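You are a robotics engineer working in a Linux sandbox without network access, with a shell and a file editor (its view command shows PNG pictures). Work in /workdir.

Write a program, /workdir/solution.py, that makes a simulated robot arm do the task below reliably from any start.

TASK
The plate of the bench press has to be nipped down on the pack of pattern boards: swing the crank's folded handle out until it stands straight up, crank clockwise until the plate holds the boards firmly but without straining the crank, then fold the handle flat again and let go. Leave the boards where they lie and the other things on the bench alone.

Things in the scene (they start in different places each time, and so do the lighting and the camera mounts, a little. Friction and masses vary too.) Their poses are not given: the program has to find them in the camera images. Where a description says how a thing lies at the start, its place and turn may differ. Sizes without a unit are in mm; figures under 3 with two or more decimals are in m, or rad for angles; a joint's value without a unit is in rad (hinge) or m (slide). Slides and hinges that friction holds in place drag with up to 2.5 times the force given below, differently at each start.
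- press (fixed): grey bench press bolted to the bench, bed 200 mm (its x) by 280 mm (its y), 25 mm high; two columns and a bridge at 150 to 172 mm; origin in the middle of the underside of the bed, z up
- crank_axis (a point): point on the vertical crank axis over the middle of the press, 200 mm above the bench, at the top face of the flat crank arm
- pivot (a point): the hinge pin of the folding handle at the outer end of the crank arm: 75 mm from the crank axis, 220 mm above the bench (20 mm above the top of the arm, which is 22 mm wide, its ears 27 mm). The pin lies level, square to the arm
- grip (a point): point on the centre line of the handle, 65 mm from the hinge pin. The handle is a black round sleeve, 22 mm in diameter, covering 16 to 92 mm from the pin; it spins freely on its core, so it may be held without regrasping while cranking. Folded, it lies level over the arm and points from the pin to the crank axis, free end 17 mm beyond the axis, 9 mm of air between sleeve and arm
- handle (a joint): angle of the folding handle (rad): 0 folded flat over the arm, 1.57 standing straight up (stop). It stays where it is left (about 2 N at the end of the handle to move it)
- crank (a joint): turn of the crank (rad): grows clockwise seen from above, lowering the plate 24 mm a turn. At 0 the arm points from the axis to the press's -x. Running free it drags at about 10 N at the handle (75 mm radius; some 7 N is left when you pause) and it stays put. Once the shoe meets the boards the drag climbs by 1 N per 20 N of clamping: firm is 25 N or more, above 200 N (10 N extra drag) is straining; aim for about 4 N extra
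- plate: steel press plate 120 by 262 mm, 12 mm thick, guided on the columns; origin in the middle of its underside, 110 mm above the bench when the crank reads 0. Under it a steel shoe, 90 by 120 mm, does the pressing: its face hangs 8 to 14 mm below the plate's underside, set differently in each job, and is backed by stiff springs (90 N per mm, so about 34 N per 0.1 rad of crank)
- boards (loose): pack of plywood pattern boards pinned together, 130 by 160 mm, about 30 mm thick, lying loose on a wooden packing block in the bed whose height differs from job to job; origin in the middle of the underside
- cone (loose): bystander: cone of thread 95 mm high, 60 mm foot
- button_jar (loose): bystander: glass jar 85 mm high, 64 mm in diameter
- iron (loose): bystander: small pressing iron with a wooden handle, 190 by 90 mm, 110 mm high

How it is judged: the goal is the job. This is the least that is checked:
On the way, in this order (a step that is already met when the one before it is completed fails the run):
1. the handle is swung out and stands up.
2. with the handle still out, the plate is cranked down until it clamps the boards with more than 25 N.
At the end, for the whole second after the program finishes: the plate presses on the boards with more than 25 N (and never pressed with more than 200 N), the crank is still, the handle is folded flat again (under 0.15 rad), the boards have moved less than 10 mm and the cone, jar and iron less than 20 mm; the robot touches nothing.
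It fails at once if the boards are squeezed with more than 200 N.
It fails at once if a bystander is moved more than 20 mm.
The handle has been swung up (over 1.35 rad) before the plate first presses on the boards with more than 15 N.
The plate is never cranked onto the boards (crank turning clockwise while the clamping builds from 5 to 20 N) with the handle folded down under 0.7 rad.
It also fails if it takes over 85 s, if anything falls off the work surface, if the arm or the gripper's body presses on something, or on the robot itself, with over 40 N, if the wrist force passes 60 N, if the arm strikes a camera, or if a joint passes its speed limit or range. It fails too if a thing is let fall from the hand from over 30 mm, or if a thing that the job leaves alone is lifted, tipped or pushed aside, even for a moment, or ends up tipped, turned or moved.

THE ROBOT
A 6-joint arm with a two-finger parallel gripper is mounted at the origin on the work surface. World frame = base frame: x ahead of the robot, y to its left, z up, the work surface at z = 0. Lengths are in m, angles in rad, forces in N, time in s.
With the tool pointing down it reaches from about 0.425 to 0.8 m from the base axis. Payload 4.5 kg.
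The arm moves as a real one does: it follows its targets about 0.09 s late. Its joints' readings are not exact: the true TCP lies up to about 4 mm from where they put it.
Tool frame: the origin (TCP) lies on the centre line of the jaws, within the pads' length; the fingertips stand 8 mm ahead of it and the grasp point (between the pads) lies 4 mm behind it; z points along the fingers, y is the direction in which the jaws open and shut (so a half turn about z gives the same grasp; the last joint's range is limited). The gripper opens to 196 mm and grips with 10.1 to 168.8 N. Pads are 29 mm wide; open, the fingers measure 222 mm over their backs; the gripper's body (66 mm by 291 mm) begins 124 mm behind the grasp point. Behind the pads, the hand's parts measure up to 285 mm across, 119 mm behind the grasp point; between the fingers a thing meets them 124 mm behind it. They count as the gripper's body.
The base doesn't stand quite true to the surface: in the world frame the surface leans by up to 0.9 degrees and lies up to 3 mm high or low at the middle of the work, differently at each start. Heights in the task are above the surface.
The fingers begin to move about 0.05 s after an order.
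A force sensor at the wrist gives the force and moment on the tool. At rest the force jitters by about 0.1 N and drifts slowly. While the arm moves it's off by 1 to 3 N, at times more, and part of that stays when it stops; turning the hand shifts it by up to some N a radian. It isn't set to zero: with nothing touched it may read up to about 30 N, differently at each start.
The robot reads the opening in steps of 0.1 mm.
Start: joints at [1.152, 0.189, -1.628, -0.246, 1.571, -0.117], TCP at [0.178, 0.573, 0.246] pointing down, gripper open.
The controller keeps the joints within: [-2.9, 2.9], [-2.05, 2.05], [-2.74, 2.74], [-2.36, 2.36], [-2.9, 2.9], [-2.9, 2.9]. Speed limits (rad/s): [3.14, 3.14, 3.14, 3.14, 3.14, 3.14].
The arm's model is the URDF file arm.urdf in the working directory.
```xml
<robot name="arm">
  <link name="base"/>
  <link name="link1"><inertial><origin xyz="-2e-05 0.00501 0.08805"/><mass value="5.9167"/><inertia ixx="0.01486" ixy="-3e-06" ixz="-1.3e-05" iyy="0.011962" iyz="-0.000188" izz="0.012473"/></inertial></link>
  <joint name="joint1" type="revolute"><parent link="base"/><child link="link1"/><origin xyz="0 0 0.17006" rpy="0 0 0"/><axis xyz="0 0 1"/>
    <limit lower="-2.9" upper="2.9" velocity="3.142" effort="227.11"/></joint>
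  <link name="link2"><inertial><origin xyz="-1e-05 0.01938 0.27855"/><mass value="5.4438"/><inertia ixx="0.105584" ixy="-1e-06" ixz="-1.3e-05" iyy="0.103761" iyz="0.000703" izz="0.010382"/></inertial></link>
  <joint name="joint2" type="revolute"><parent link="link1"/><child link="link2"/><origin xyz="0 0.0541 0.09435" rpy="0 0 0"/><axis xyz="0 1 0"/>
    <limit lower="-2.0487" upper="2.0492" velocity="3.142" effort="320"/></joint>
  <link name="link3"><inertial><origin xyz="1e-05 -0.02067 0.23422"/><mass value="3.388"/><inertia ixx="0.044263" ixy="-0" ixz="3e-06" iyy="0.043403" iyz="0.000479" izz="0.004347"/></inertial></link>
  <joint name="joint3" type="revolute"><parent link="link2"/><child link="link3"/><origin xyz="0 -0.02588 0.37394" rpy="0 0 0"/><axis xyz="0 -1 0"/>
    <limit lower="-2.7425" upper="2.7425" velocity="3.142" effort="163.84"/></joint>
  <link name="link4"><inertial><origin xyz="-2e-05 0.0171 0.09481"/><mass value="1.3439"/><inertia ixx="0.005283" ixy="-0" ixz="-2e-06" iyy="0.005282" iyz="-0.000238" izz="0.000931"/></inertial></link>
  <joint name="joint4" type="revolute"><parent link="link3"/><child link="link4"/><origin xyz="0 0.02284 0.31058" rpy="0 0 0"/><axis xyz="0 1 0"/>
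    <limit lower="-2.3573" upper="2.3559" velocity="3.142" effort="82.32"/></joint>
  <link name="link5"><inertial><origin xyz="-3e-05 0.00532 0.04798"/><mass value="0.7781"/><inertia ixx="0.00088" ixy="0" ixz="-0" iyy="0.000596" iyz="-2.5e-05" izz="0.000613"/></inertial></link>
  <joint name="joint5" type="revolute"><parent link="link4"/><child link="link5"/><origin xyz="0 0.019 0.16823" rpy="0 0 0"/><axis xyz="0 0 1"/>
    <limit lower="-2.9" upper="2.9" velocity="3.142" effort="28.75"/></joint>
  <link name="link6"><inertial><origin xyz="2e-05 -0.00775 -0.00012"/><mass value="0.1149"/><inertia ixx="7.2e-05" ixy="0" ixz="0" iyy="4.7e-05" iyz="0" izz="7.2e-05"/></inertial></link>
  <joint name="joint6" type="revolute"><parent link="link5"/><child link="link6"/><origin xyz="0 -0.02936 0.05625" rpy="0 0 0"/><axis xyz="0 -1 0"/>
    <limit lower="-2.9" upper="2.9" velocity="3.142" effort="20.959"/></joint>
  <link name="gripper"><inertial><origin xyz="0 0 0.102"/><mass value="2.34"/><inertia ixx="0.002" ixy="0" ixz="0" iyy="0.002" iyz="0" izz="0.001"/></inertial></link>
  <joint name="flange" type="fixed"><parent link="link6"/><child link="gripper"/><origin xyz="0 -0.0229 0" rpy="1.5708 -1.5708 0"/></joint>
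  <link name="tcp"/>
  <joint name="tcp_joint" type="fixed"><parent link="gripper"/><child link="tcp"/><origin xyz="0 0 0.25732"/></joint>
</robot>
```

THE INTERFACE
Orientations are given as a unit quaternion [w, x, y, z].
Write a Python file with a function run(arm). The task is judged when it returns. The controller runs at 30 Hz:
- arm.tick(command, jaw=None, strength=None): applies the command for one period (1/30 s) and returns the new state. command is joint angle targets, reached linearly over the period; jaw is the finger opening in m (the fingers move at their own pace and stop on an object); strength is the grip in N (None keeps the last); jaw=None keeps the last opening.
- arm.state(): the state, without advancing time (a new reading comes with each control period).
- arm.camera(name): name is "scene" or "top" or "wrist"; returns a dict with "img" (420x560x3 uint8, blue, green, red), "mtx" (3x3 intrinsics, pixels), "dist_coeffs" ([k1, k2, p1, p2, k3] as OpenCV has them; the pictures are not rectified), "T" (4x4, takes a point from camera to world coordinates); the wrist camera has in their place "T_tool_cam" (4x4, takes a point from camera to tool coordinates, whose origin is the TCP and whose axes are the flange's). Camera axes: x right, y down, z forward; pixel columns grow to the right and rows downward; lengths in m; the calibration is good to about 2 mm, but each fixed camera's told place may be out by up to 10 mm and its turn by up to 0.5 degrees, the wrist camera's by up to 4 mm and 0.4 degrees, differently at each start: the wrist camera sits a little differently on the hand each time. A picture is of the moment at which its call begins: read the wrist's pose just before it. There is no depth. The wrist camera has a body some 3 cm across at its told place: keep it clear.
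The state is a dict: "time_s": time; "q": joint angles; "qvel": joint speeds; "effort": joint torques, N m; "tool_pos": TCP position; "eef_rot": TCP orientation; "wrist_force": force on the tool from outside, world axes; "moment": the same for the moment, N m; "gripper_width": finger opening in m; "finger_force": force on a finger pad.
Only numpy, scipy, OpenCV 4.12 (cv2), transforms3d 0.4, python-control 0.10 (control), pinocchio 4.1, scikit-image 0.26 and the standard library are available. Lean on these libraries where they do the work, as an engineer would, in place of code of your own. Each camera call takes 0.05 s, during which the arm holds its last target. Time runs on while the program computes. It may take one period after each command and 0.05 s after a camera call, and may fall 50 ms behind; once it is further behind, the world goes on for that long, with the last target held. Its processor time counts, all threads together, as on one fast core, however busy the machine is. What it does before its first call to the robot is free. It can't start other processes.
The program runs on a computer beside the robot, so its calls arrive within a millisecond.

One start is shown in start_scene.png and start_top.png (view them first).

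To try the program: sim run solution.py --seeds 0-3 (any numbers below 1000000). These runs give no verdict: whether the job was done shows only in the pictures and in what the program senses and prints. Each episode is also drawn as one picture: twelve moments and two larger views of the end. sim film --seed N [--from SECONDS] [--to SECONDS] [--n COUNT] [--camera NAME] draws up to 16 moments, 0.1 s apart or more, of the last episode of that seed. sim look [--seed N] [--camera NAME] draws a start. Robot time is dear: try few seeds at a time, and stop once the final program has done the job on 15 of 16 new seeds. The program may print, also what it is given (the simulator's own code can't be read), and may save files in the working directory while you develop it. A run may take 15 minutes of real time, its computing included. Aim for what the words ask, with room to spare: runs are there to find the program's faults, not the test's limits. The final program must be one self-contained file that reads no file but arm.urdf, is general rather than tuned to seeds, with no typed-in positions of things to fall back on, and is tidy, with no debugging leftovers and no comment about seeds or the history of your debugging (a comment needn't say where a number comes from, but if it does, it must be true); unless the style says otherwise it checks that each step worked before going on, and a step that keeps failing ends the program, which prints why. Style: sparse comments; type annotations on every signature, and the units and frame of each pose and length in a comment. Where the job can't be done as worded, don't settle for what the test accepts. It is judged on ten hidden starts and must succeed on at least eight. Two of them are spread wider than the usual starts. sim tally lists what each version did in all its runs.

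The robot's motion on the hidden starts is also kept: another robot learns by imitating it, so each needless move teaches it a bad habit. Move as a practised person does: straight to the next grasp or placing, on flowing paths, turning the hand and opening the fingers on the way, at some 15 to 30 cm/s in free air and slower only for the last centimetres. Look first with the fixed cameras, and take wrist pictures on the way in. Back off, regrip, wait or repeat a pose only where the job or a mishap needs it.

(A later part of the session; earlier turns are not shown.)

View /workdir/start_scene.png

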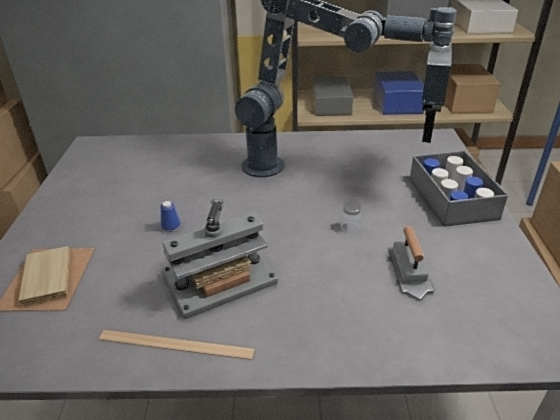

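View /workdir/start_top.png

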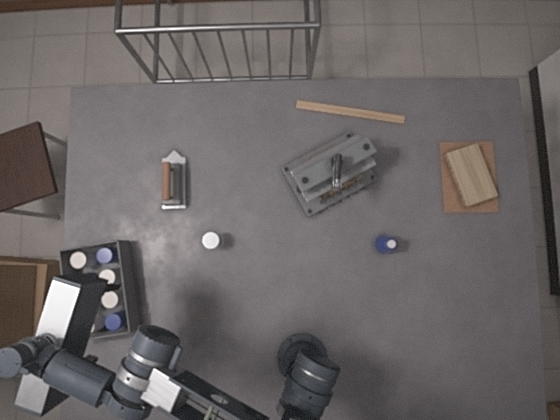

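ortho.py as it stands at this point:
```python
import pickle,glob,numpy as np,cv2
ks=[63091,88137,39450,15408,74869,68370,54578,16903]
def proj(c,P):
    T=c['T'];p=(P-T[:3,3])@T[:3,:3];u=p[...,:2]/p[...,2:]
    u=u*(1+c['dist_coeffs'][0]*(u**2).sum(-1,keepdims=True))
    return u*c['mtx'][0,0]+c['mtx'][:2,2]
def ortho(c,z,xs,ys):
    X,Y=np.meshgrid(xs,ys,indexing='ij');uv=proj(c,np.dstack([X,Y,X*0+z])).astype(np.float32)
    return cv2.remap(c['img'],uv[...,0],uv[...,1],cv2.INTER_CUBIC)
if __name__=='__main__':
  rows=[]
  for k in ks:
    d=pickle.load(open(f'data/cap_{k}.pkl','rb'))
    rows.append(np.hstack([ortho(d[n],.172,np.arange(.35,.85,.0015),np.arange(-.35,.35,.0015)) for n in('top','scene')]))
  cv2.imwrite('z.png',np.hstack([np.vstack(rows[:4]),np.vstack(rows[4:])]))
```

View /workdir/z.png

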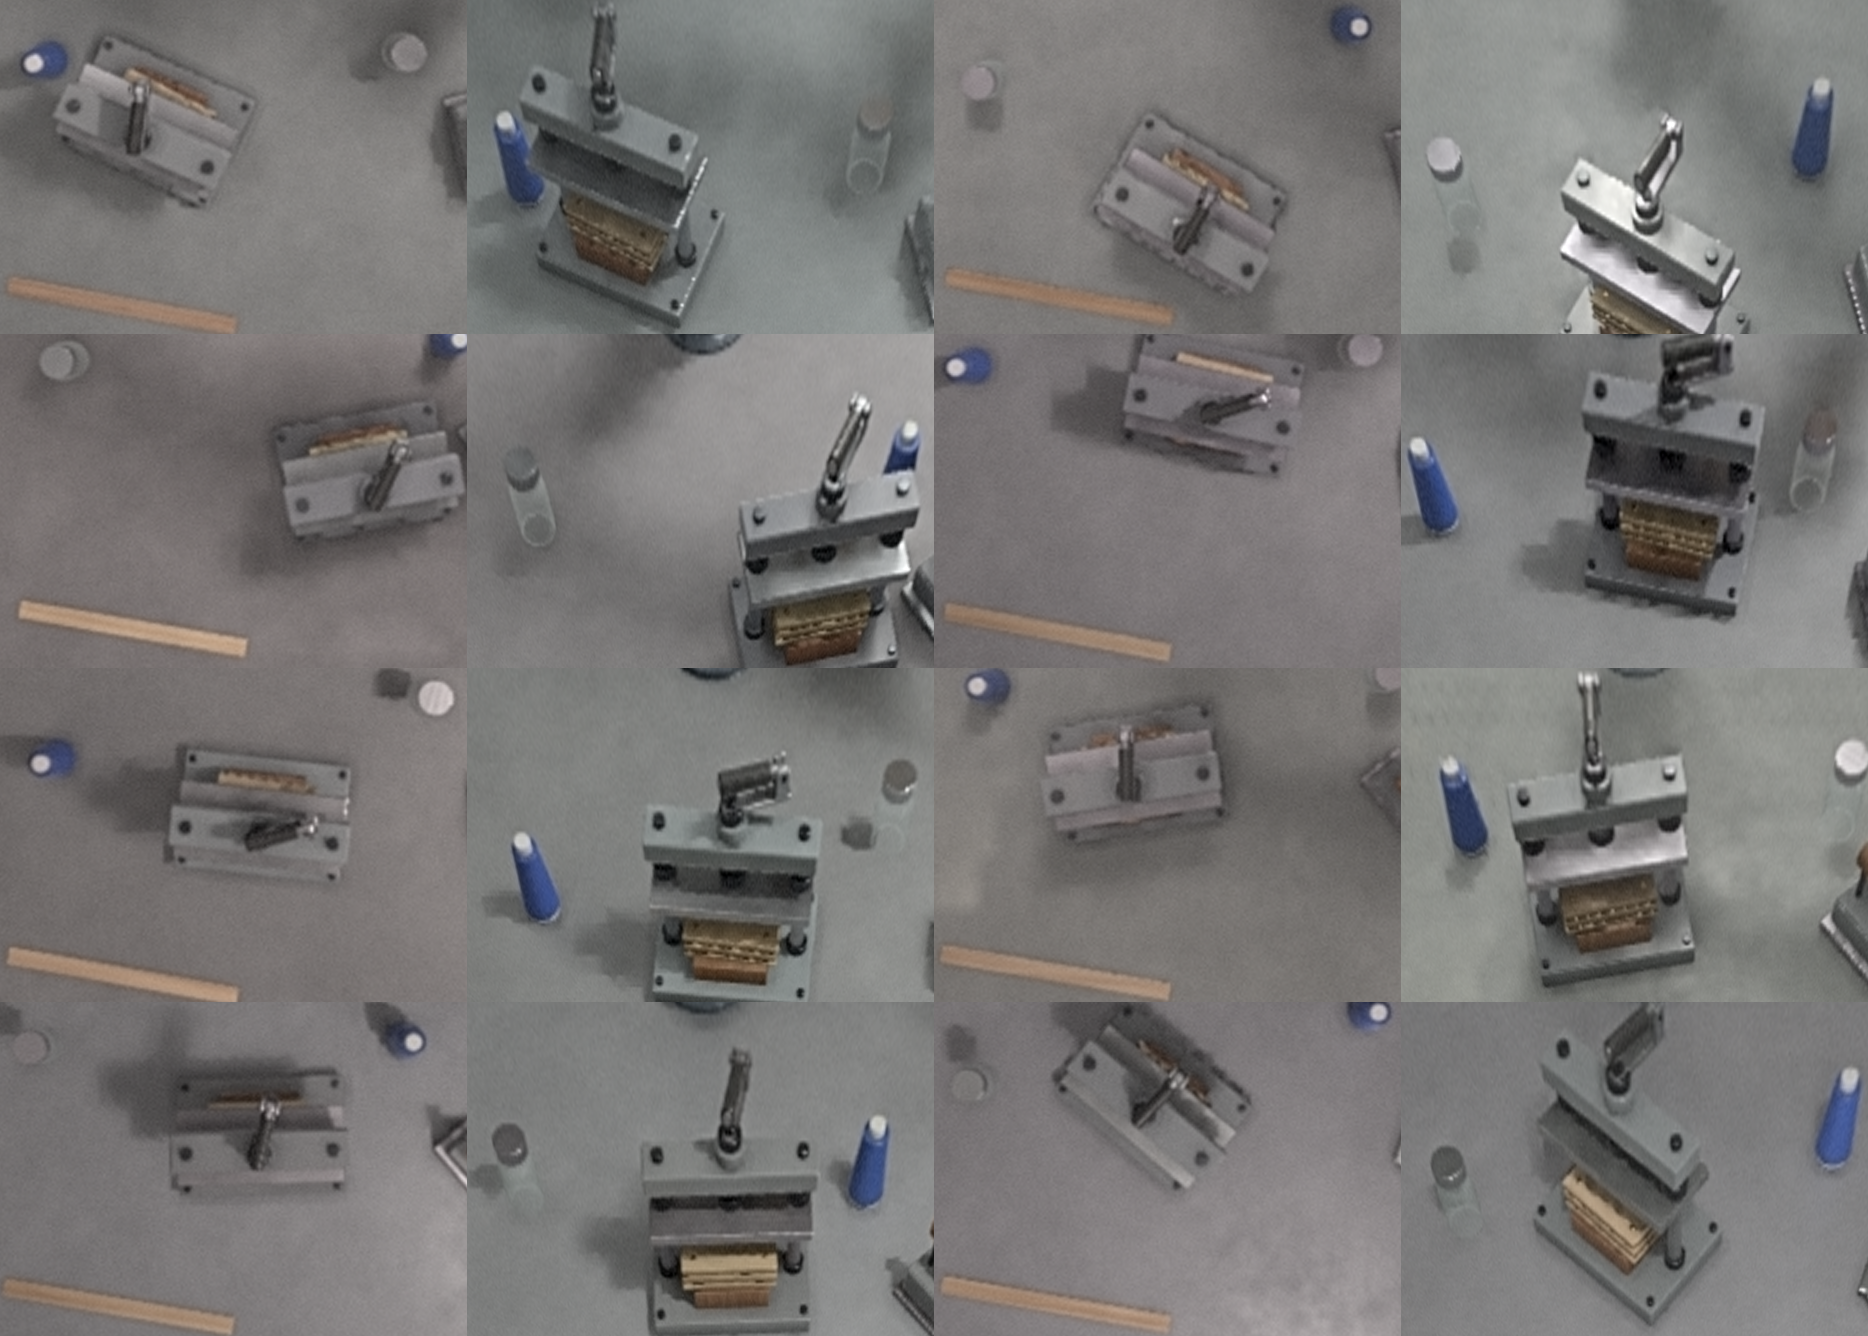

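```bash
cd /workdir; cat > cap2.py <<'E'
import pickle, numpy as np, pinocchio as pin
M=pin.buildModelFromUrdf('arm.urdf');D=M.createData();F=M.getFrameId('tcp')
def ik(p,yaw,q):
    c,s=np.cos(yaw),np.sin(yaw);R=np.array([[c,s,0],[s,-c,0],[0,0,-1.]])
    for _ in range(10):
        J=pin.computeFrameJacobian(M,D,q,F,pin.LOCAL_WORLD_ALIGNED);pin.framesForwardKinematics(M,D,q);T=D.oMf[F]
        q=q+np.linalg.solve(J,np.r_[p-T.translation,pin.log3(R@T.rotation.T)])
    return q
def run(arm):
    s=arm.state();q=s['q'];a=np.r_[s['tool_pos'],1.269];out=[];log=[]
    for b,n in (([.53,.04,.36,0],110),([.57,.04,.27,0],40),([.6,-.03,.28,1.5],60),([.6,.10,.28,-1.4],90)):
        b=np.array(b)
        for i in range(n+12):
            u=min(1,(i+1)/n);u=u**3*(10-15*u+6*u*u);p=a+(b-a)*u
            q=ik(p[:3],p[3],q);s=arm.tick(q);log.append((p,s))
        a=b;out.append((s,arm.camera('wrist')))
    pickle.dump((out,log),open('data/w2.pkl','wb'))
E
sim run cap2.py --seeds 2; python3 -c "
import pickle,cv2,numpy as np
np.set_printoptions(precision=4,suppress=True,linewidth=200)
o,l=pickle.load(open('data/w2.pkl','rb'));I=[c['img'][:290] for s,c in o]
cv2.imwrite('z.png',cv2.resize(np.vstack([np.hstack(I[:2]),np.hstack(I[2:])]),None,fx=1.6,fy=1.6,interpolation=cv2.INTER_CUBIC))
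for p,s in l[::10]:print(round(s['time_s'],2),p,(s['tool_pos']-p[:3])*1000,s['wrist_force'].round(2),s['moment'].round(2))
import matplotlib"
```

View /workdir/z.png

```text
seed 2: ran (13.1 s)
  peaks (forces smoothed over 0.04 s; joint_speed as a share of its limit): {'wrist_N': 0.81, 'joint_speed': 0.62}
seed 2 drawn, picture: /workdir/pics/film_9_2.png
1 run
0.03 [0.1783 0.5728 0.2461 1.269 ] [ 0.0017 -0.013  -0.0215] [ -0.85  -6.91 -26.53] [ 0.21  0.36 -0.1 ]
0.37 [0.1813 0.5682 0.2471 1.2581] [-1.6418  2.3298 -0.7409] [ -1.45  -6.71 -27.11] [ 0.26  0.4  -0.1 ]
0.7 [0.1963 0.5455 0.2519 1.2041] [-4.7008  7.4007 -1.4659] [ -0.01  -5.88 -26.25] [ 0.28  0.41 -0.09]
1.03 [0.2275 0.4982 0.262  1.0915] [-8.5078 13.095  -2.693 ] [ -0.91  -6.36 -26.17] [ 0.33  0.38 -0.09]
1.37 [0.2737 0.4281 0.277  0.9245] [-11.7635  18.1267  -3.7115] [ -1.69  -7.49 -29.04] [ 0.36  0.35 -0.08]
1.7 [0.3302 0.3426 0.2953 0.7207] [-13.7219  21.1099  -4.2304] [ -0.29  -7.7  -27.92] [ 0.38  0.27 -0.09]
2.03 [0.3898 0.2523 0.3146 0.5057] [-14.4117  21.0586  -5.1567] [ -1.12  -6.07 -26.75] [ 0.41  0.18 -0.07]
2.37 [0.4448 0.1691 0.3324 0.3074] [-13.0037  18.5103  -3.6029] [ -1.72  -6.36 -26.08] [ 0.4   0.1  -0.04]
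2.7 [0.4883 0.1031 0.3465 0.1503] [-9.9976 13.6712 -2.5258] [ -1.24  -7.91 -26.98] [ 0.4   0.01 -0.02]
3.03 [0.5162 0.0608 0.3555 0.0496] [-5.7903  7.77   -1.3656] [ -0.01  -7.76 -25.65] [ 0.4  -0.05 -0.02]
3.37 [0.5283 0.0426 0.3595 0.0061] [-1.8123  2.5916 -0.5815] [ -0.76  -7.84 -26.3 ] [ 0.41 -0.05 -0.01]
3.7 [0.53 0.04 0.36 0.  ] [-0.064   0.1068  0.0069] [ -0.9   -7.23 -26.36] [ 0.45 -0.03  0.  ]
4.03 [0.53 0.04 0.36 0.  ] [-0.0222  0.0611  0.0024] [ -0.87  -7.07 -26.48] [ 0.47 -0.03  0.01]
4.42 [0.5332 0.04   0.3529 0.    ] [-1.4709 -0.095   4.3348] [ -1.88  -7.32 -25.86] [ 0.46  0.01 -0.  ]
4.75 [0.5481 0.04   0.3192 0.    ] [-4.1947 -0.5425  9.5177] [ -0.47  -7.17 -26.02] [ 0.47 -0.   -0.01]
5.08 [0.5647 0.04   0.2818 0.    ] [-3.4288 -0.5708  6.9397] [ -0.36  -7.03 -28.52] [ 0.46 -0.05 -0.01]
5.42 [0.57 0.04 0.27 0.  ] [-0.338  -0.1835  0.5391] [ -1.26  -6.6  -26.88] [ 0.46 -0.05 -0.01]
5.75 [0.57 0.04 0.27 0.  ] [ 0.0874 -0.0068  0.2078] [ -1.05  -7.18 -26.38] [ 0.45 -0.02 -0.01]
6.13 [0.5704 0.0391 0.2701 0.0198] [-0.3822  0.9146 -0.2921] [ -1.08  -7.06 -26.42] [ 0.46 -0.02 -0.01]
6.47 [0.5743 0.0301 0.2714 0.2126] [-1.3837  3.6286 -0.8154] [ -0.41  -5.73 -26.1 ] [ 0.49  0.04 -0.04]
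6.8 [0.5822 0.0115 0.2741 0.6103] [-2.1841  5.5777 -1.0741] [  1.33  -5.68 -26.83] [ 0.44  0.18 -0.06]
7.13 [ 0.5913 -0.0098  0.2771  1.0664] [-2.0997  5.463  -1.0725] [  1.31  -7.   -26.22] [ 0.31  0.32 -0.07]
7.47 [ 0.5979 -0.025   0.2793  1.3927] [-1.2071  3.3685 -0.8091] [ -0.12  -7.5  -26.47] [ 0.17  0.39 -0.08]
7.8 [ 0.6    -0.0299  0.28    1.4983] [-0.1792  0.9243 -0.4199] [ -1.01  -6.91 -26.39] [ 0.12  0.42 -0.08]
8.13 [ 0.6  -0.03  0.28  1.5 ] [ 0.0016  0.1172 -0.0405] [ -0.7   -6.89 -26.44] [ 0.12  0.41 -0.11]
8.52 [ 0.6    -0.0298  0.28    1.4954] [ 0.0157 -0.1814  0.0105] [ -0.62  -7.   -26.52] [ 0.13  0.42 -0.1 ]
8.85 [ 0.6    -0.0254  0.28    1.3971] [ 0.1053 -2.2218 -0.0144] [ -1.15  -7.2  -26.24] [ 0.13  0.42 -0.09]
9.18 [ 0.6    -0.0125  0.28    1.1086] [ 0.4803 -4.3976 -0.0654] [  0.43  -6.92 -27.81] [ 0.22  0.36 -0.08]
9.52 [0.6    0.0088 0.28   0.6346] [ 0.4955 -6.1951 -0.3924] [ -1.24  -8.62 -27.73] [ 0.36  0.26 -0.07]
9.85 [0.6   0.035 0.28  0.05 ] [ 0.0427 -6.9276 -0.1507] [ -0.54  -6.72 -26.77] [ 0.46  0.06 -0.03]
10.18 [ 0.6     0.0612  0.28   -0.5346] [ 0.0338 -6.4913  0.0578] [ -1.96  -8.18 -27.24] [ 0.43 -0.18  0.03]
10.52 [ 0.6     0.0825  0.28   -1.0086] [ 0.0349 -4.9623  0.0027] [ -0.27  -6.06 -26.89] [ 0.29 -0.33  0.07]
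10.85 [ 0.6     0.0954  0.28   -1.2971] [ 0.0369 -2.7801  0.0185] [ -1.37  -7.29 -26.23] [ 0.17 -0.39  0.08]
11.18 [ 0.6     0.0998  0.28   -1.3954] [ 0.0409 -0.8897  0.0072] [ -1.01  -6.87 -26.57] [ 0.1  -0.39  0.1 ]
11.52 [ 0.6   0.1   0.28 -1.4 ] [ 0.0019 -0.0795 -0.0227] [ -1.08  -7.05 -26.56] [ 0.08 -0.39  0.11]
```

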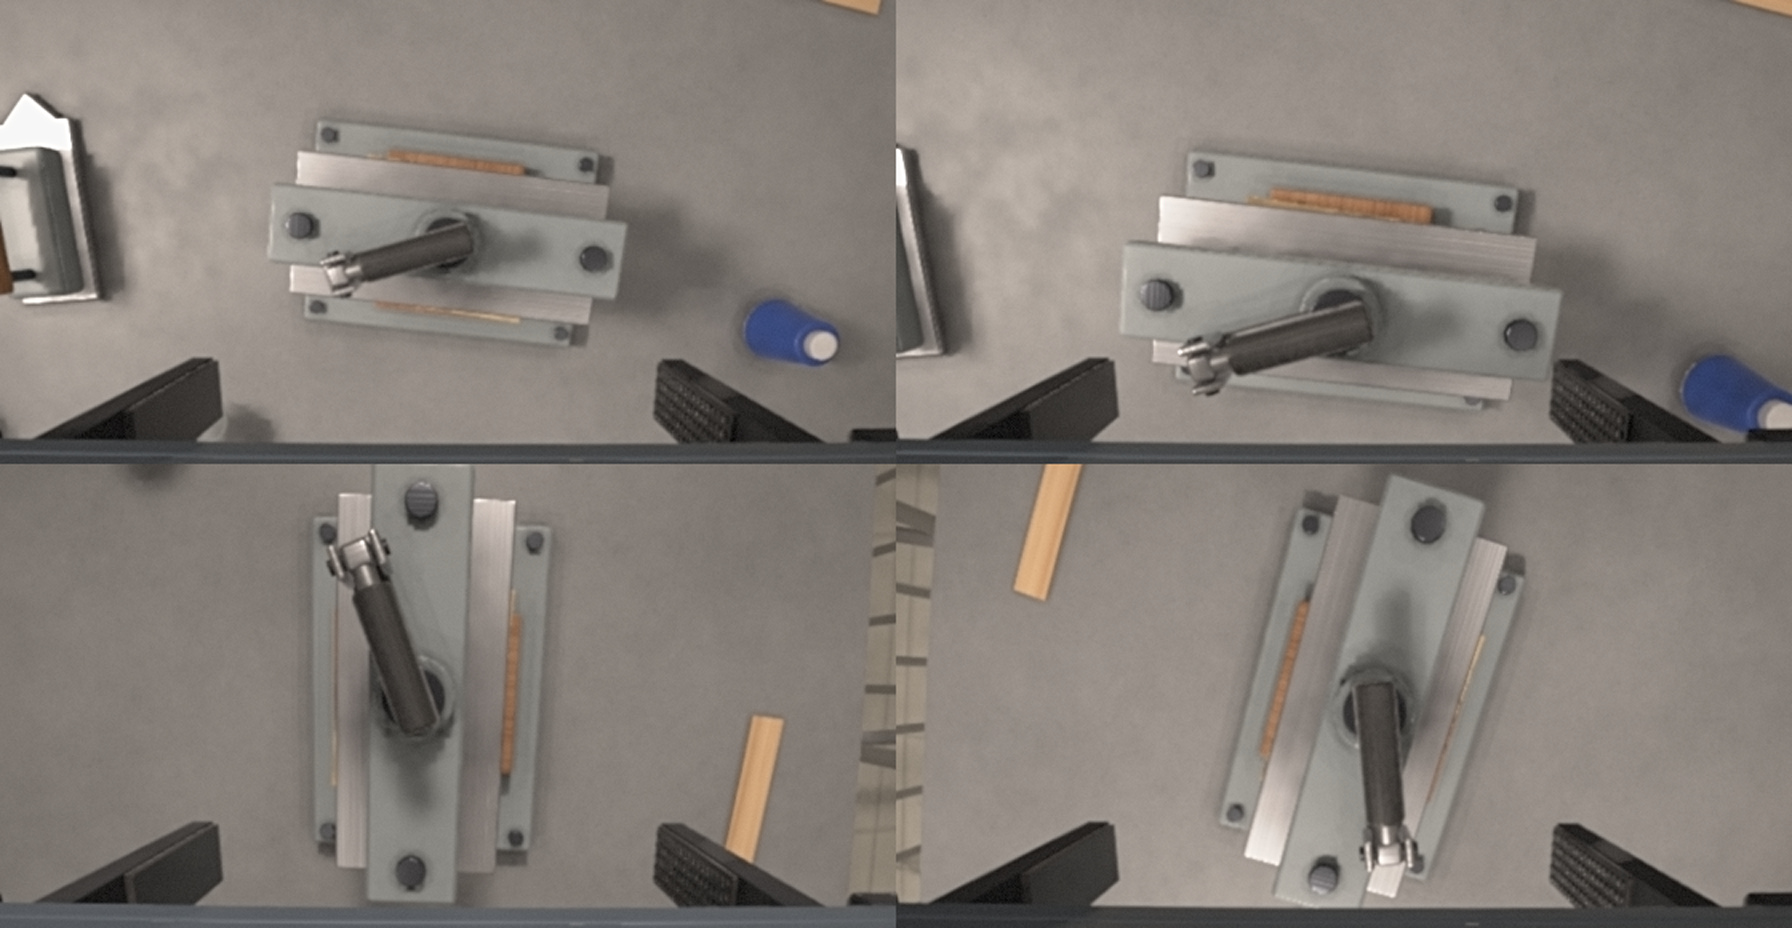

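```bash
cd /workdir; cat > tri.py <<'E'
import pickle,cv2,numpy as np
from scipy.spatial.transform import Rotation as Ro
from scipy.optimize import least_squares
from ortho import *
np.set_printoptions(precision=2,suppress=True,linewidth=200)
o,l=pickle.load(open('data/w2.pkl','rb'))
# name,sx,sy -> per view
obs={('b',0,1):[(299,225),(1156,294),(421,499),(1323,878)],('b',0,-1):[(594,258),(1521,335),(410,872),(1428,523)],
('s',1,1):[(329,134),(1203,168),(534,541),(1235,813)],('s',1,-1):[(587,163),(1504,203),(516,838),(1310,523)],
('s',-1,1):[(317,307),None,(327,534),None],('s',-1,-1):[(562,333),None,(327,832),(1507,584)],
('c',1,1):[(273,183),(1125,241),None,(1274,896)],('c',1,-1):[(628,223),(1562,290),(455,903),(1391,475)],('c',-1,-1):[(617,299),(1548,380),(367,900),(1484,502)],('c',-1,1):[(268,260),(1119,332),None,None],
('d',1,1):[(317,121),(1188,152),(551,527),(1219,824)],('d',1,-1):[(599,152),(1519,188),(528,850),(1298,507)],('d',-1,-1):[(571,346),(1483,410),(313,842),(1525,574)],('d',-1,1):[(304,319),None,(313,517),None],
('p',1,1):[(298,152),(1160,197),(516,501),(1244,856)],('p',1,-1):[(610,186),(1537,239),(494,872),(1339,496)]}
def cam(i,x):
    s,c=o[i];T=np.eye(4);T[:3,:3]=Ro.from_quat(s['eef_rot'],scalar_first=True).as_matrix();T[:3,3]=s['tool_pos']
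    C=c['T_tool_cam'].copy();C[:3,3]+=x[6:9]/1000;C[:3,:3]=Ro.from_rotvec(x[9:12],degrees=True).as_matrix()@C[:3,:3]
    return dict(c,T=T@C)
def res(x):
    r=[];R=Ro.from_rotvec(x[3:6],degrees=True).as_matrix();m=x[12:]
    for (n,a,b),v in obs.items():
        P={'b':(0,m[0],m[1]),'s':m[2:5],'c':(m[5],m[6],172),'d':(100,140,25),'p':(60,131,m[7])}[n]*np.array([a,b,1])
        for i,u in enumerate(v):
            if u:r+=list(proj(cam(i,x),(R@P+x[:3])/1000)-((np.array(u)+.5)/1.6-.5-[560*(i%2),290*(i//2)]))
    return np.r_[r,x[6:9]/6,x[9:12]/.6]
s=least_squares(res,np.r_[600,37,0,0,0,0,np.zeros(6),110,178,85,125,29,30,132,118]);print(s.x[:6],s.x[6:12],s.x[12:],s.fun.std())
cv2.imwrite('z.png',np.hstack([ortho(cam(i,s.x),.22+s.x[2]/1000,s.x[0]/1000+np.arange(-.06,.06,.00025),s.x[1]/1000+np.arange(-.05,.14,.00025)).transpose(1,0,2) for i in range(4)]))
E
python3 tri.py
```

View /workdir/z.png

View /workdir/pics/film_9_2.png

```text
[587.79  38.64 -10.19   0.06   0.32  -5.69] [ 3.23 -0.22  0.01  0.3   0.08 -0.52] [111.68 179.81  87.21 129.41  22.88  28.78 135.23 119.71] 0.631777917413664
```

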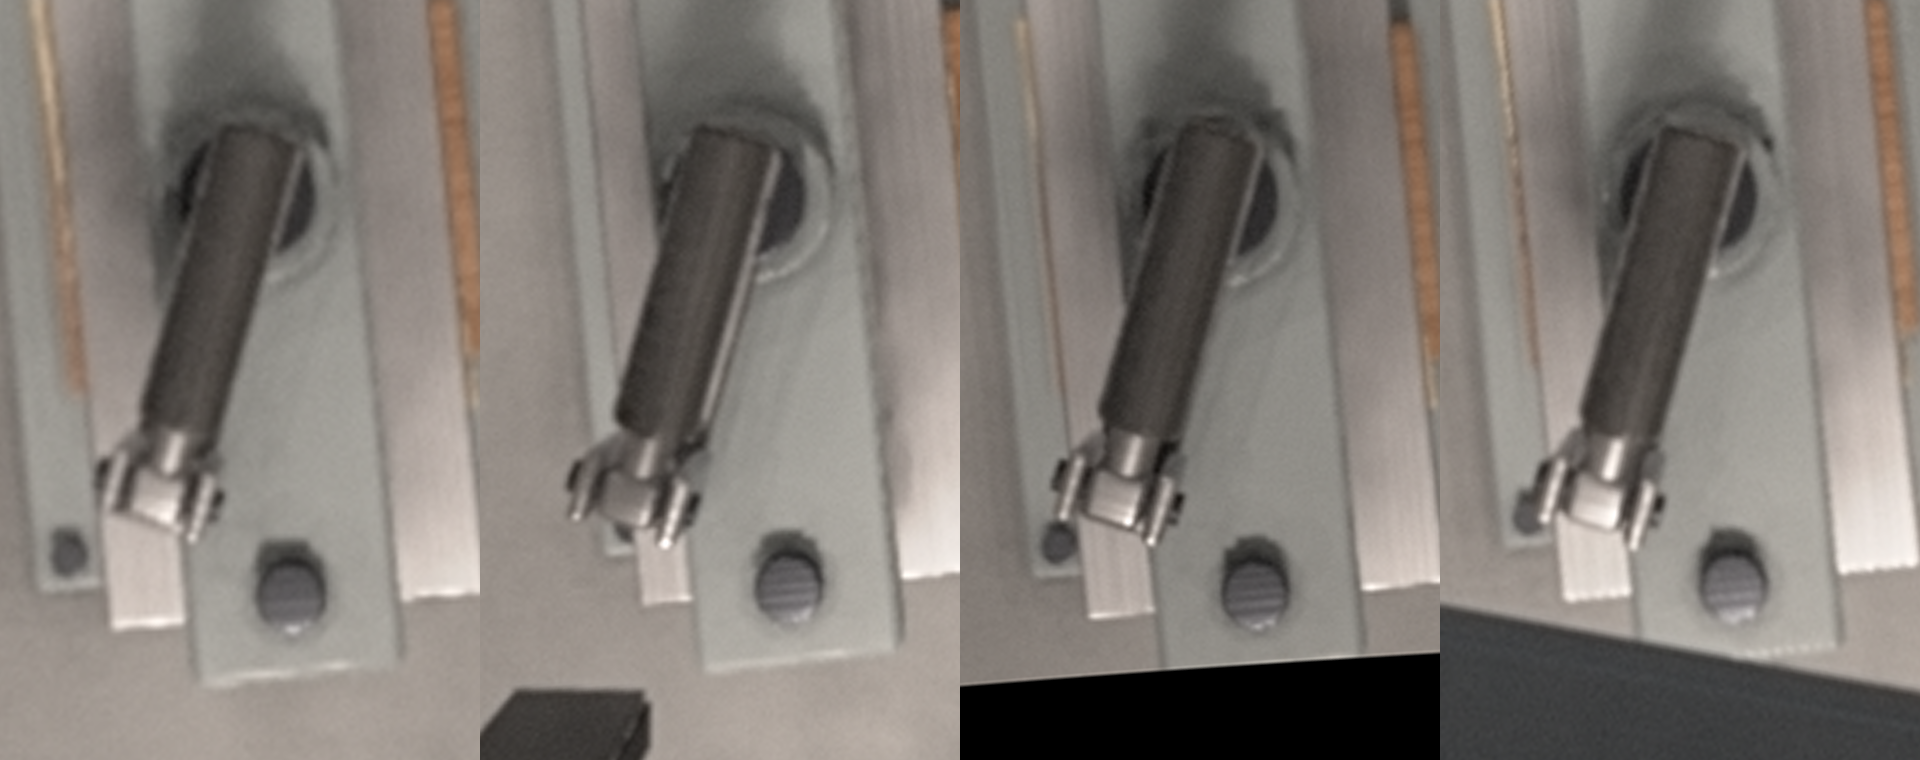

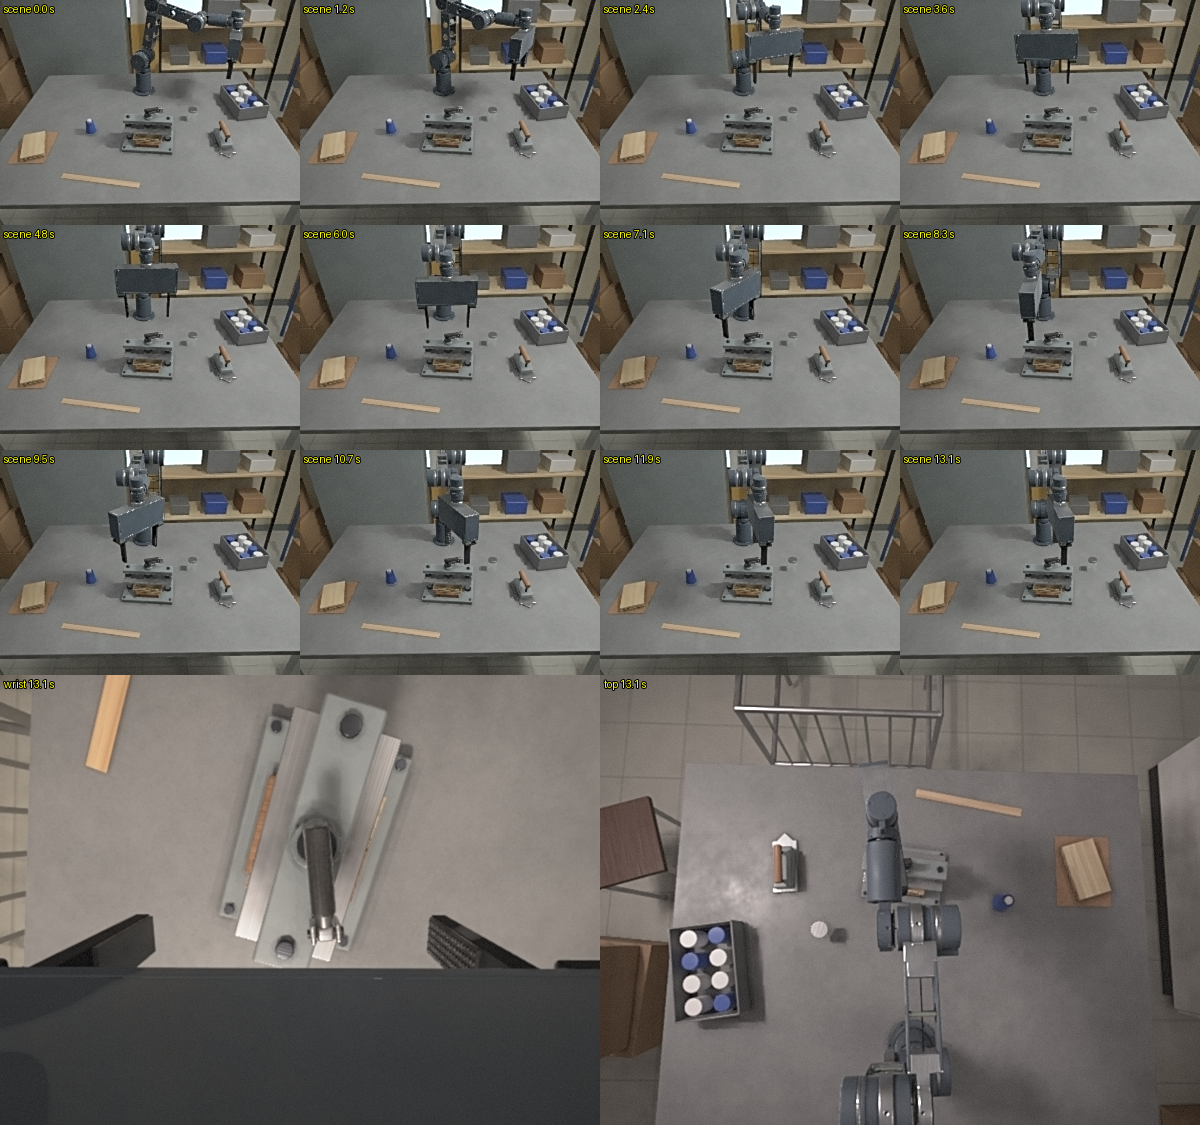

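```bash
cd /workdir; cat > vis.py <<'E'
"""Nip a bench press down on a pack of boards by its folding crank handle.

Lengths are in m, angles in rad, forces in N and poses in the world frame, unless a comment says otherwise.
"""
from __future__ import annotations

from typing import Any, Callable, NamedTuple

import cv2
import numpy as np
import pinocchio as pin
from scipy.interpolate import BPoly
from scipy.ndimage import map_coordinates
from transforms3d.quaternions import quat2mat

Array = np.ndarray
UP = np.array([0.0, 0.0, 1.0])

# Press frame, m: half sizes in x and y and the height of the top face.
BED = (0.100, 0.140, 0.025)
PLATE = (0.060, 0.131, 0.120)
BRIDGE = (0.028, 0.132, 0.172)
# Press frame, m: x, y, z of one bolt head's top (the others mirror it) and its radius.
BRIDGE_BOLT = (0.0, 0.110, 0.180, 0.010)
BED_BOLT = (0.086, 0.126, 0.029, 0.007)

CRANK_RADIUS = 0.075  # m, crank axis to hinge pin
PIN_HEIGHT = 0.220  # m, press frame
SLEEVE_RADIUS = 0.011  # m
SLEEVE_SPAN = (0.016, 0.092)  # m from the pin, along the handle


class Failure(Exception):
    """A step of the job did not work."""


def level(angle: float) -> Array:
    """Level unit vector at `angle` from the x axis."""
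    return np.array([np.cos(angle), np.sin(angle), 0.0])


def wrap(angle: float, period: float = 2 * np.pi) -> float:
    return (angle + period / 2) % period - period / 2


# ---------------------------------------------------------------- seeing


class View:
    """A picture and the camera that took it."""

    def __init__(self, shot: dict, pose: Array) -> None:
        self.pose = pose  # 4x4, camera to world, m
        self.mtx, self.dist = np.asarray(shot["mtx"], float), np.asarray(shot["dist_coeffs"], float)
        self.tone = cv2.GaussianBlur(np.log(shot["img"].astype(np.float32) + 12), (0, 0), 0.7)
        self.grey = cv2.cvtColor(self.tone, cv2.COLOR_BGR2GRAY)

    def project(self, points: Array) -> Array:
        """World points (m) to pixels."""
        local = (points.reshape(-1, 3) - self.pose[:3, 3]) @ self.pose[:3, :3]
        pixels = cv2.projectPoints(local, np.zeros(3), np.zeros(3), self.mtx, self.dist)[0]
        return pixels.reshape(*points.shape[:-1], 2)

    def brightness(self, points: Array) -> Array:
        """Log brightness where world points (m) appear."""
        pixels = self.project(points)
        return map_coordinates(self.grey, [pixels[..., 1], pixels[..., 0]], order=1, mode="nearest")


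class Press(NamedTuple):
    origin: Array  # m, world: middle of the underside of the bed
    yaw: float  # rad, world: of the press's x axis, up to a half turn
    heading: float  # rad, world: from the crank axis to the hinge pin


def rectangle_edges(size: tuple[float, float, float], step: float) -> Array:
    """Rows of point (m) and tangent in the press frame, about `step` m apart."""
    a, b, z = size
    xs, ys = (np.linspace(0.006 - half, half - 0.006, round(2 * half / step) + 1) for half in (a, b))
    return np.array([(x, s * b, z, 1, 0, 0) for x in xs for s in (-1, 1)]
                    + [(s * a, y, z, 0, 1, 0) for y in ys for s in (-1, 1)])


def bolt_edges(bolt: tuple[float, float, float, float], count: int) -> Array:
    """Rows of point (m) and tangent in the press frame."""
    x, y, z, radius = bolt
    centres = sorted({(i * x, j * y, z) for i in (-1, 1) for j in (-1, 1)})
    return np.array([np.r_[centre + radius * level(a), level(a + np.pi / 2)]
                     for centre in centres for a in np.arange(count) * 2 * np.pi / count])


TOP_EDGES = np.vstack([rectangle_edges(BRIDGE, 0.008), bolt_edges(BRIDGE_BOLT, 20)])


def search_press(view: View) -> tuple[Array, float, float]:
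    """Match the press's outlines all over the arm's reach: origin (m, world), yaw and a score up to 1."""
    cell, margin, bins = 0.003, 60, 16  # m, cells, edge directions
    xs, ys = np.arange(0.12, 1.05, cell), np.arange(-0.68, 0.68, cell)  # m, world
    grid = np.stack(np.meshgrid(xs, ys, [0.0], indexing="ij"), -1)[:, :, 0]
    layers = []
    for edges in (np.vstack([rectangle_edges(BRIDGE, 0.03), bolt_edges(BRIDGE_BOLT, 10)]),
                  np.vstack([rectangle_edges(BED, 0.05), bolt_edges(BED_BOLT, 4)]),
                  rectangle_edges(PLATE, 0.06)):
        plan = view.brightness(grid + edges[:, 2].mean() * UP)
        gx, gy = np.gradient(plan)
        size, angle = np.hypot(gx, gy), np.arctan2(gy, gx)
        maps = [cv2.GaussianBlur(-np.cos(2 * (angle - k * np.pi / bins)) * size / (size + 0.03), (0, 0), 0.6)
                for k in range(bins)]
        layers.append((edges, maps))
    rows, cols = len(xs) - 2 * margin, len(ys) - 2 * margin
    best = (np.zeros(3), 0.0, -1.0)
    for yaw in np.radians(np.arange(-90, 90, 3.0)):
        turn = pin.rpy.rpyToMatrix(0.0, 0.0, yaw)
        total = np.zeros((rows, cols), np.float32)
        for edges, maps in layers:
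            shifts = np.rint(edges[:, :3] @ turn.T / cell).astype(int) + margin
            directions = np.rint((np.arctan2(edges[:, 4], edges[:, 3]) + yaw) * bins / np.pi).astype(int) % bins
            for (i, j, _), k in zip(shifts, directions):
                total += maps[k][i:i + rows, j:j + cols]
        i, j = np.unravel_index(total.argmax(), total.shape)
        score = float(total[i, j]) / sum(len(edges) for edges, _ in layers)
        if score > best[2]:
            best = (grid[i + margin, j + margin], float(yaw), score)
    return best


def search_heading(view: View, origin: Array) -> tuple[float, float]:
    """Heading of the dark folded sleeve over a press at `origin` (m, world), and its contrast."""
    headings = np.radians(np.arange(0, 360, 2.0))
    along = np.array([level(h) for h in headings])[:, None, None]
    radii = np.linspace(0.018, CRANK_RADIUS - SLEEVE_SPAN[0] - 0.003, 10)[:, None, None]  # m from the crank axis
    sides = np.array([-0.017, -0.007, 0.0, 0.007, 0.017])[:, None]  # m from the sleeve's centre line
    bands = view.brightness(origin + PIN_HEIGHT * UP + radii * along + sides * np.cross(UP, along))
    flanks = bands[..., [0, -1]]
    contrast = ((flanks.min(-1) + flanks.mean(-1)) / 2 - bands[..., 1:-1].mean(-1)).mean(-1)
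    return wrap(headings[contrast.argmax()]), float(contrast.max())


def outline(press: Press, eye: Array) -> Array:
    """Rows of point (m, world) and tangent: the bridge, its bolts and the folded sleeve seen from `eye` (m, world)."""
    turn = pin.rpy.rpyToMatrix(0.0, 0.0, press.yaw)
    along = level(press.heading)
    centres = press.origin + PIN_HEIGHT * UP + np.linspace(0.018, 0.055, 20)[:, None] * along
    across = np.cross(centres[0] - eye, along)
    across *= SLEEVE_RADIUS / np.linalg.norm(across)
    sleeve = np.vstack([centres + across, centres - across])
    return np.vstack([np.hstack([TOP_EDGES[:, :3] @ turn.T + press.origin, TOP_EDGES[:, 3:] @ turn.T]),
                      np.hstack([sleeve, np.broadcast_to(along, sleeve.shape)])])


def fit_press(view: View, guess: Press, reaches: tuple[float, ...]) -> tuple[Press, float]:
    """Pull the outline onto edges within `reaches` pixels; also gives the share of it that lies on an edge."""
    def unpack(x: Array) -> Press:
        return Press(x[:3], float(x[3]), float(x[4]))

    def pixels_at(x: Array) -> Array:
        return view.project(outline(unpack(x), eye)[:, :3])

    eye = view.pose[:3, 3]
    x = start = np.r_[guess.origin, guess.yaw, guess.heading]
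    prior = np.diag(1 / np.array([0.02, 0.02, 0.003, 0.2, 0.2]) ** 2)
    share = 0.0
    for reach in reaches:
        edges = outline(unpack(x), eye)
        pixels = view.project(edges[:, :3])
        normals = (view.project(edges[:, :3] + 1e-4 * edges[:, 3:]) - pixels)[:, ::-1] * [1, -1]
        normals /= np.linalg.norm(normals, axis=1, keepdims=True)
        steps = np.arange(-reach - 0.5, reach + 0.6, 0.25)
        probes = (pixels[:, None] + steps[:, None] * normals[:, None]).astype(np.float32)
        profile = cv2.remap(view.tone, probes, None, cv2.INTER_CUBIC, borderMode=cv2.BORDER_REPLICATE)
        slope = np.linalg.norm(profile[:, 4:] - profile[:, :-4], axis=2)
        miss, strength = steps[2:-2][slope.argmax(1)], slope.max(1)
        weight = np.minimum(strength / 0.1, 1) / (1 + (2.5 * miss / reach) ** 2)
        jac = np.stack([((pixels_at(x + d) - pixels) * normals).sum(1) / 1e-5 for d in 1e-5 * np.eye(5)], 1)
        x = x + np.linalg.solve(jac.T * weight @ jac + prior, jac.T @ (weight * miss) + prior @ (start - x))
        share = float(np.mean((np.abs(miss) < 1.2) & (strength > 0.03)))
    return unpack(x), share


def align_press(view: View, guess: Press) -> Press:
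    """Shift the guess level by up to 30 mm to where the bridge and its bolts match the picture best."""
    cell, span, margin = 0.0015, 20, 92  # m, cells, cells
    ticks = np.arange(-span - margin, span + margin + 1) * cell
    grid = np.stack(np.meshgrid(ticks, ticks, [TOP_EDGES[:, 2].mean()], indexing="ij"), -1)[:, :, 0]
    gx, gy = np.gradient(view.brightness(guess.origin + grid))
    size, angle = np.hypot(gx, gy), np.arctan2(gy, gx)
    cos, sin = (cv2.GaussianBlur(f(2 * angle) * size / (size + 0.03), (0, 0), 1.0) for f in (np.cos, np.sin))
    width = 2 * span + 1
    total = np.zeros((width, width))
    shifts = np.rint(TOP_EDGES[:, :3] @ pin.rpy.rpyToMatrix(0.0, 0.0, guess.yaw).T / cell).astype(int) + margin
    for (i, j, _), direction in zip(shifts, np.arctan2(TOP_EDGES[:, 4], TOP_EDGES[:, 3]) + guess.yaw):
        window = np.s_[i:i + width, j:j + width]
        total -= np.cos(2 * direction) * cos[window] + np.sin(2 * direction) * sin[window]
    i, j = np.unravel_index(total.argmax(), total.shape)
    return guess._replace(origin=guess.origin + cell * np.array([i - span, j - span, 0]))
E
cat > tv.py <<'E'
from vis import *
import pickle,time
from ortho import ks
np.set_printoptions(precision=4,suppress=True,linewidth=200)
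def draw(shot,v,p,half,sc):
    c=v.project(p.origin+.17*UP);im=cv2.warpAffine(shot['img'],np.array([[sc,0,-(c[0]-half)*sc],[0,sc,-(c[1]-half)*sc]]),(int(2*half*sc),)*2,flags=cv2.INTER_CUBIC)
    for u in v.project(outline(p,v.pose[:3,3])[:,:3]):cv2.circle(im,tuple(np.rint((u-c+half)*sc).astype(int).tolist()),1,(0,0,255),-1)
    return im
if __name__=='__main__':
  ims=[];ps=[]
  for k in ks:
    d=pickle.load(open(f'data/cap_{k}.pkl','rb'));t=time.process_time();v=View(d['top'],d['top']['T'])
    o,y,s=search_press(v);h,c=search_heading(v,o);p,sh=fit_press(v,Press(o,y,h),(2,2,1.5));print(o,round(y,3),round(s,2),round(h,3),round(c,2),p,sh,time.process_time()-t);ims.append(draw(d['top'],v,p,60,4));ps.append(p)
  for s,c in pickle.load(open('data/w2.pkl','rb'))[0]:
    T=np.eye(4);T[:3,:3]=quat2mat(s['eef_rot']);T[:3,3]=s['tool_pos'];t=time.process_time();v=View(c,T@c['T_tool_cam'])
    p=align_press(v,ps[2]);h,cc=search_heading(v,p.origin);p2,sh=fit_press(v,p._replace(heading=h),(5,4,3,2,2,2));print(p.origin,h,cc,p2,sh,time.process_time()-t);ims.append(draw(c,v,p2,160,1.5))
  cv2.imwrite('z.png',np.vstack([np.hstack(ims[i:i+4]) for i in (0,4,8)]))
E
OMP_NUM_THREADS=1 python3 tv.py
```

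View /workdir/z.png

```text
[ 0.555 -0.14   0.   ] -0.419 0.4 3.037 0.34 Press(origin=array([ 0.5533, -0.1392,  0.0004]), yaw=-0.4283175423580607, heading=3.04947559518849) 0.8353658536585366 0.31042898999999996
[0.585 0.211 0.   ] 0.209 0.37 2.758 0.34 Press(origin=array([0.5839, 0.2103, 0.0011]), yaw=0.18692824499860872, heading=2.715883896059485) 0.9085365853658537 0.24018501999999986
[0.6   0.037 0.   ] -0.105 0.4 1.885 0.26 Press(origin=array([0.5986, 0.0372, 0.0012]), yaw=-0.11459544588789627, heading=1.866680536571147) 0.8597560975609756 0.22942890999999999
[0.573 0.037 0.   ] 0.052 0.32 -3.142 0.25 Press(origin=array([0.5726, 0.0375, 0.0007]), yaw=0.02316648395569637, heading=-3.136957602646042) 0.725609756097561 0.23140298999999986
[0.696 0.025 0.   ] -0.524 0.33 2.583 0.32 Press(origin=array([ 0.6949,  0.0262, -0.0007]), yaw=-0.540953216916447, heading=2.590507172103679) 0.9024390243902439 0.23690798000000002
[0.465 0.067 0.   ] -0.209 0.44 1.92 0.49 Press(origin=array([ 0.465 ,  0.0663, -0.0011]), yaw=-0.22128520692625753, heading=1.8896352915930905) 0.8658536585365854 0.23279896
[ 0.522 -0.056  0.   ] 0.157 0.41 -3.107 0.4 Press(origin=array([ 0.5231, -0.0556,  0.0004]), yaw=0.15737553180659425, heading=-3.0950146322862344) 0.926829268292683 0.24136791999999985
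[ 0.513 -0.032  0.   ] -0.681 0.36 2.688 0.17 Press(origin=array([ 0.5122, -0.0333, -0.0003]), yaw=-0.7047348909750637, heading=2.6331793725055905) 0.7317073170731707 0.22981271000000003
[0.5851 0.0357 0.0012] 1.8500490071139897 0.6268731951713562 Press(origin=array([ 0.585 ,  0.0361, -0.0021]), yaw=-0.10961965455347314, heading=1.8451475720478612) 0.7378048780487805 0.02686335999999967
[0.5866 0.0372 0.0012] 1.8500490071139897 0.6732221841812134 Press(origin=array([ 0.5855,  0.0373, -0.002 ]), yaw=-0.11446360548759674, heading=1.8250597813712968) 0.6890243902439024 0.02657668000000024
[0.5911 0.0372 0.0012] 1.8500490071139897 0.693294107913971 Press(origin=array([ 0.5906,  0.0343, -0.0056]), yaw=-0.11144431559451842, heading=1.8409962418798882) 0.6280487804878049 0.027762420000000176
[0.5866 0.0432 0.0012] 1.8500490071139897 0.6969367861747742 Press(origin=array([ 0.5867,  0.0419, -0.0031]), yaw=-0.1126752879461309, heading=1.8467771573239162) 0.6463414634146342 0.026596010000000003
```

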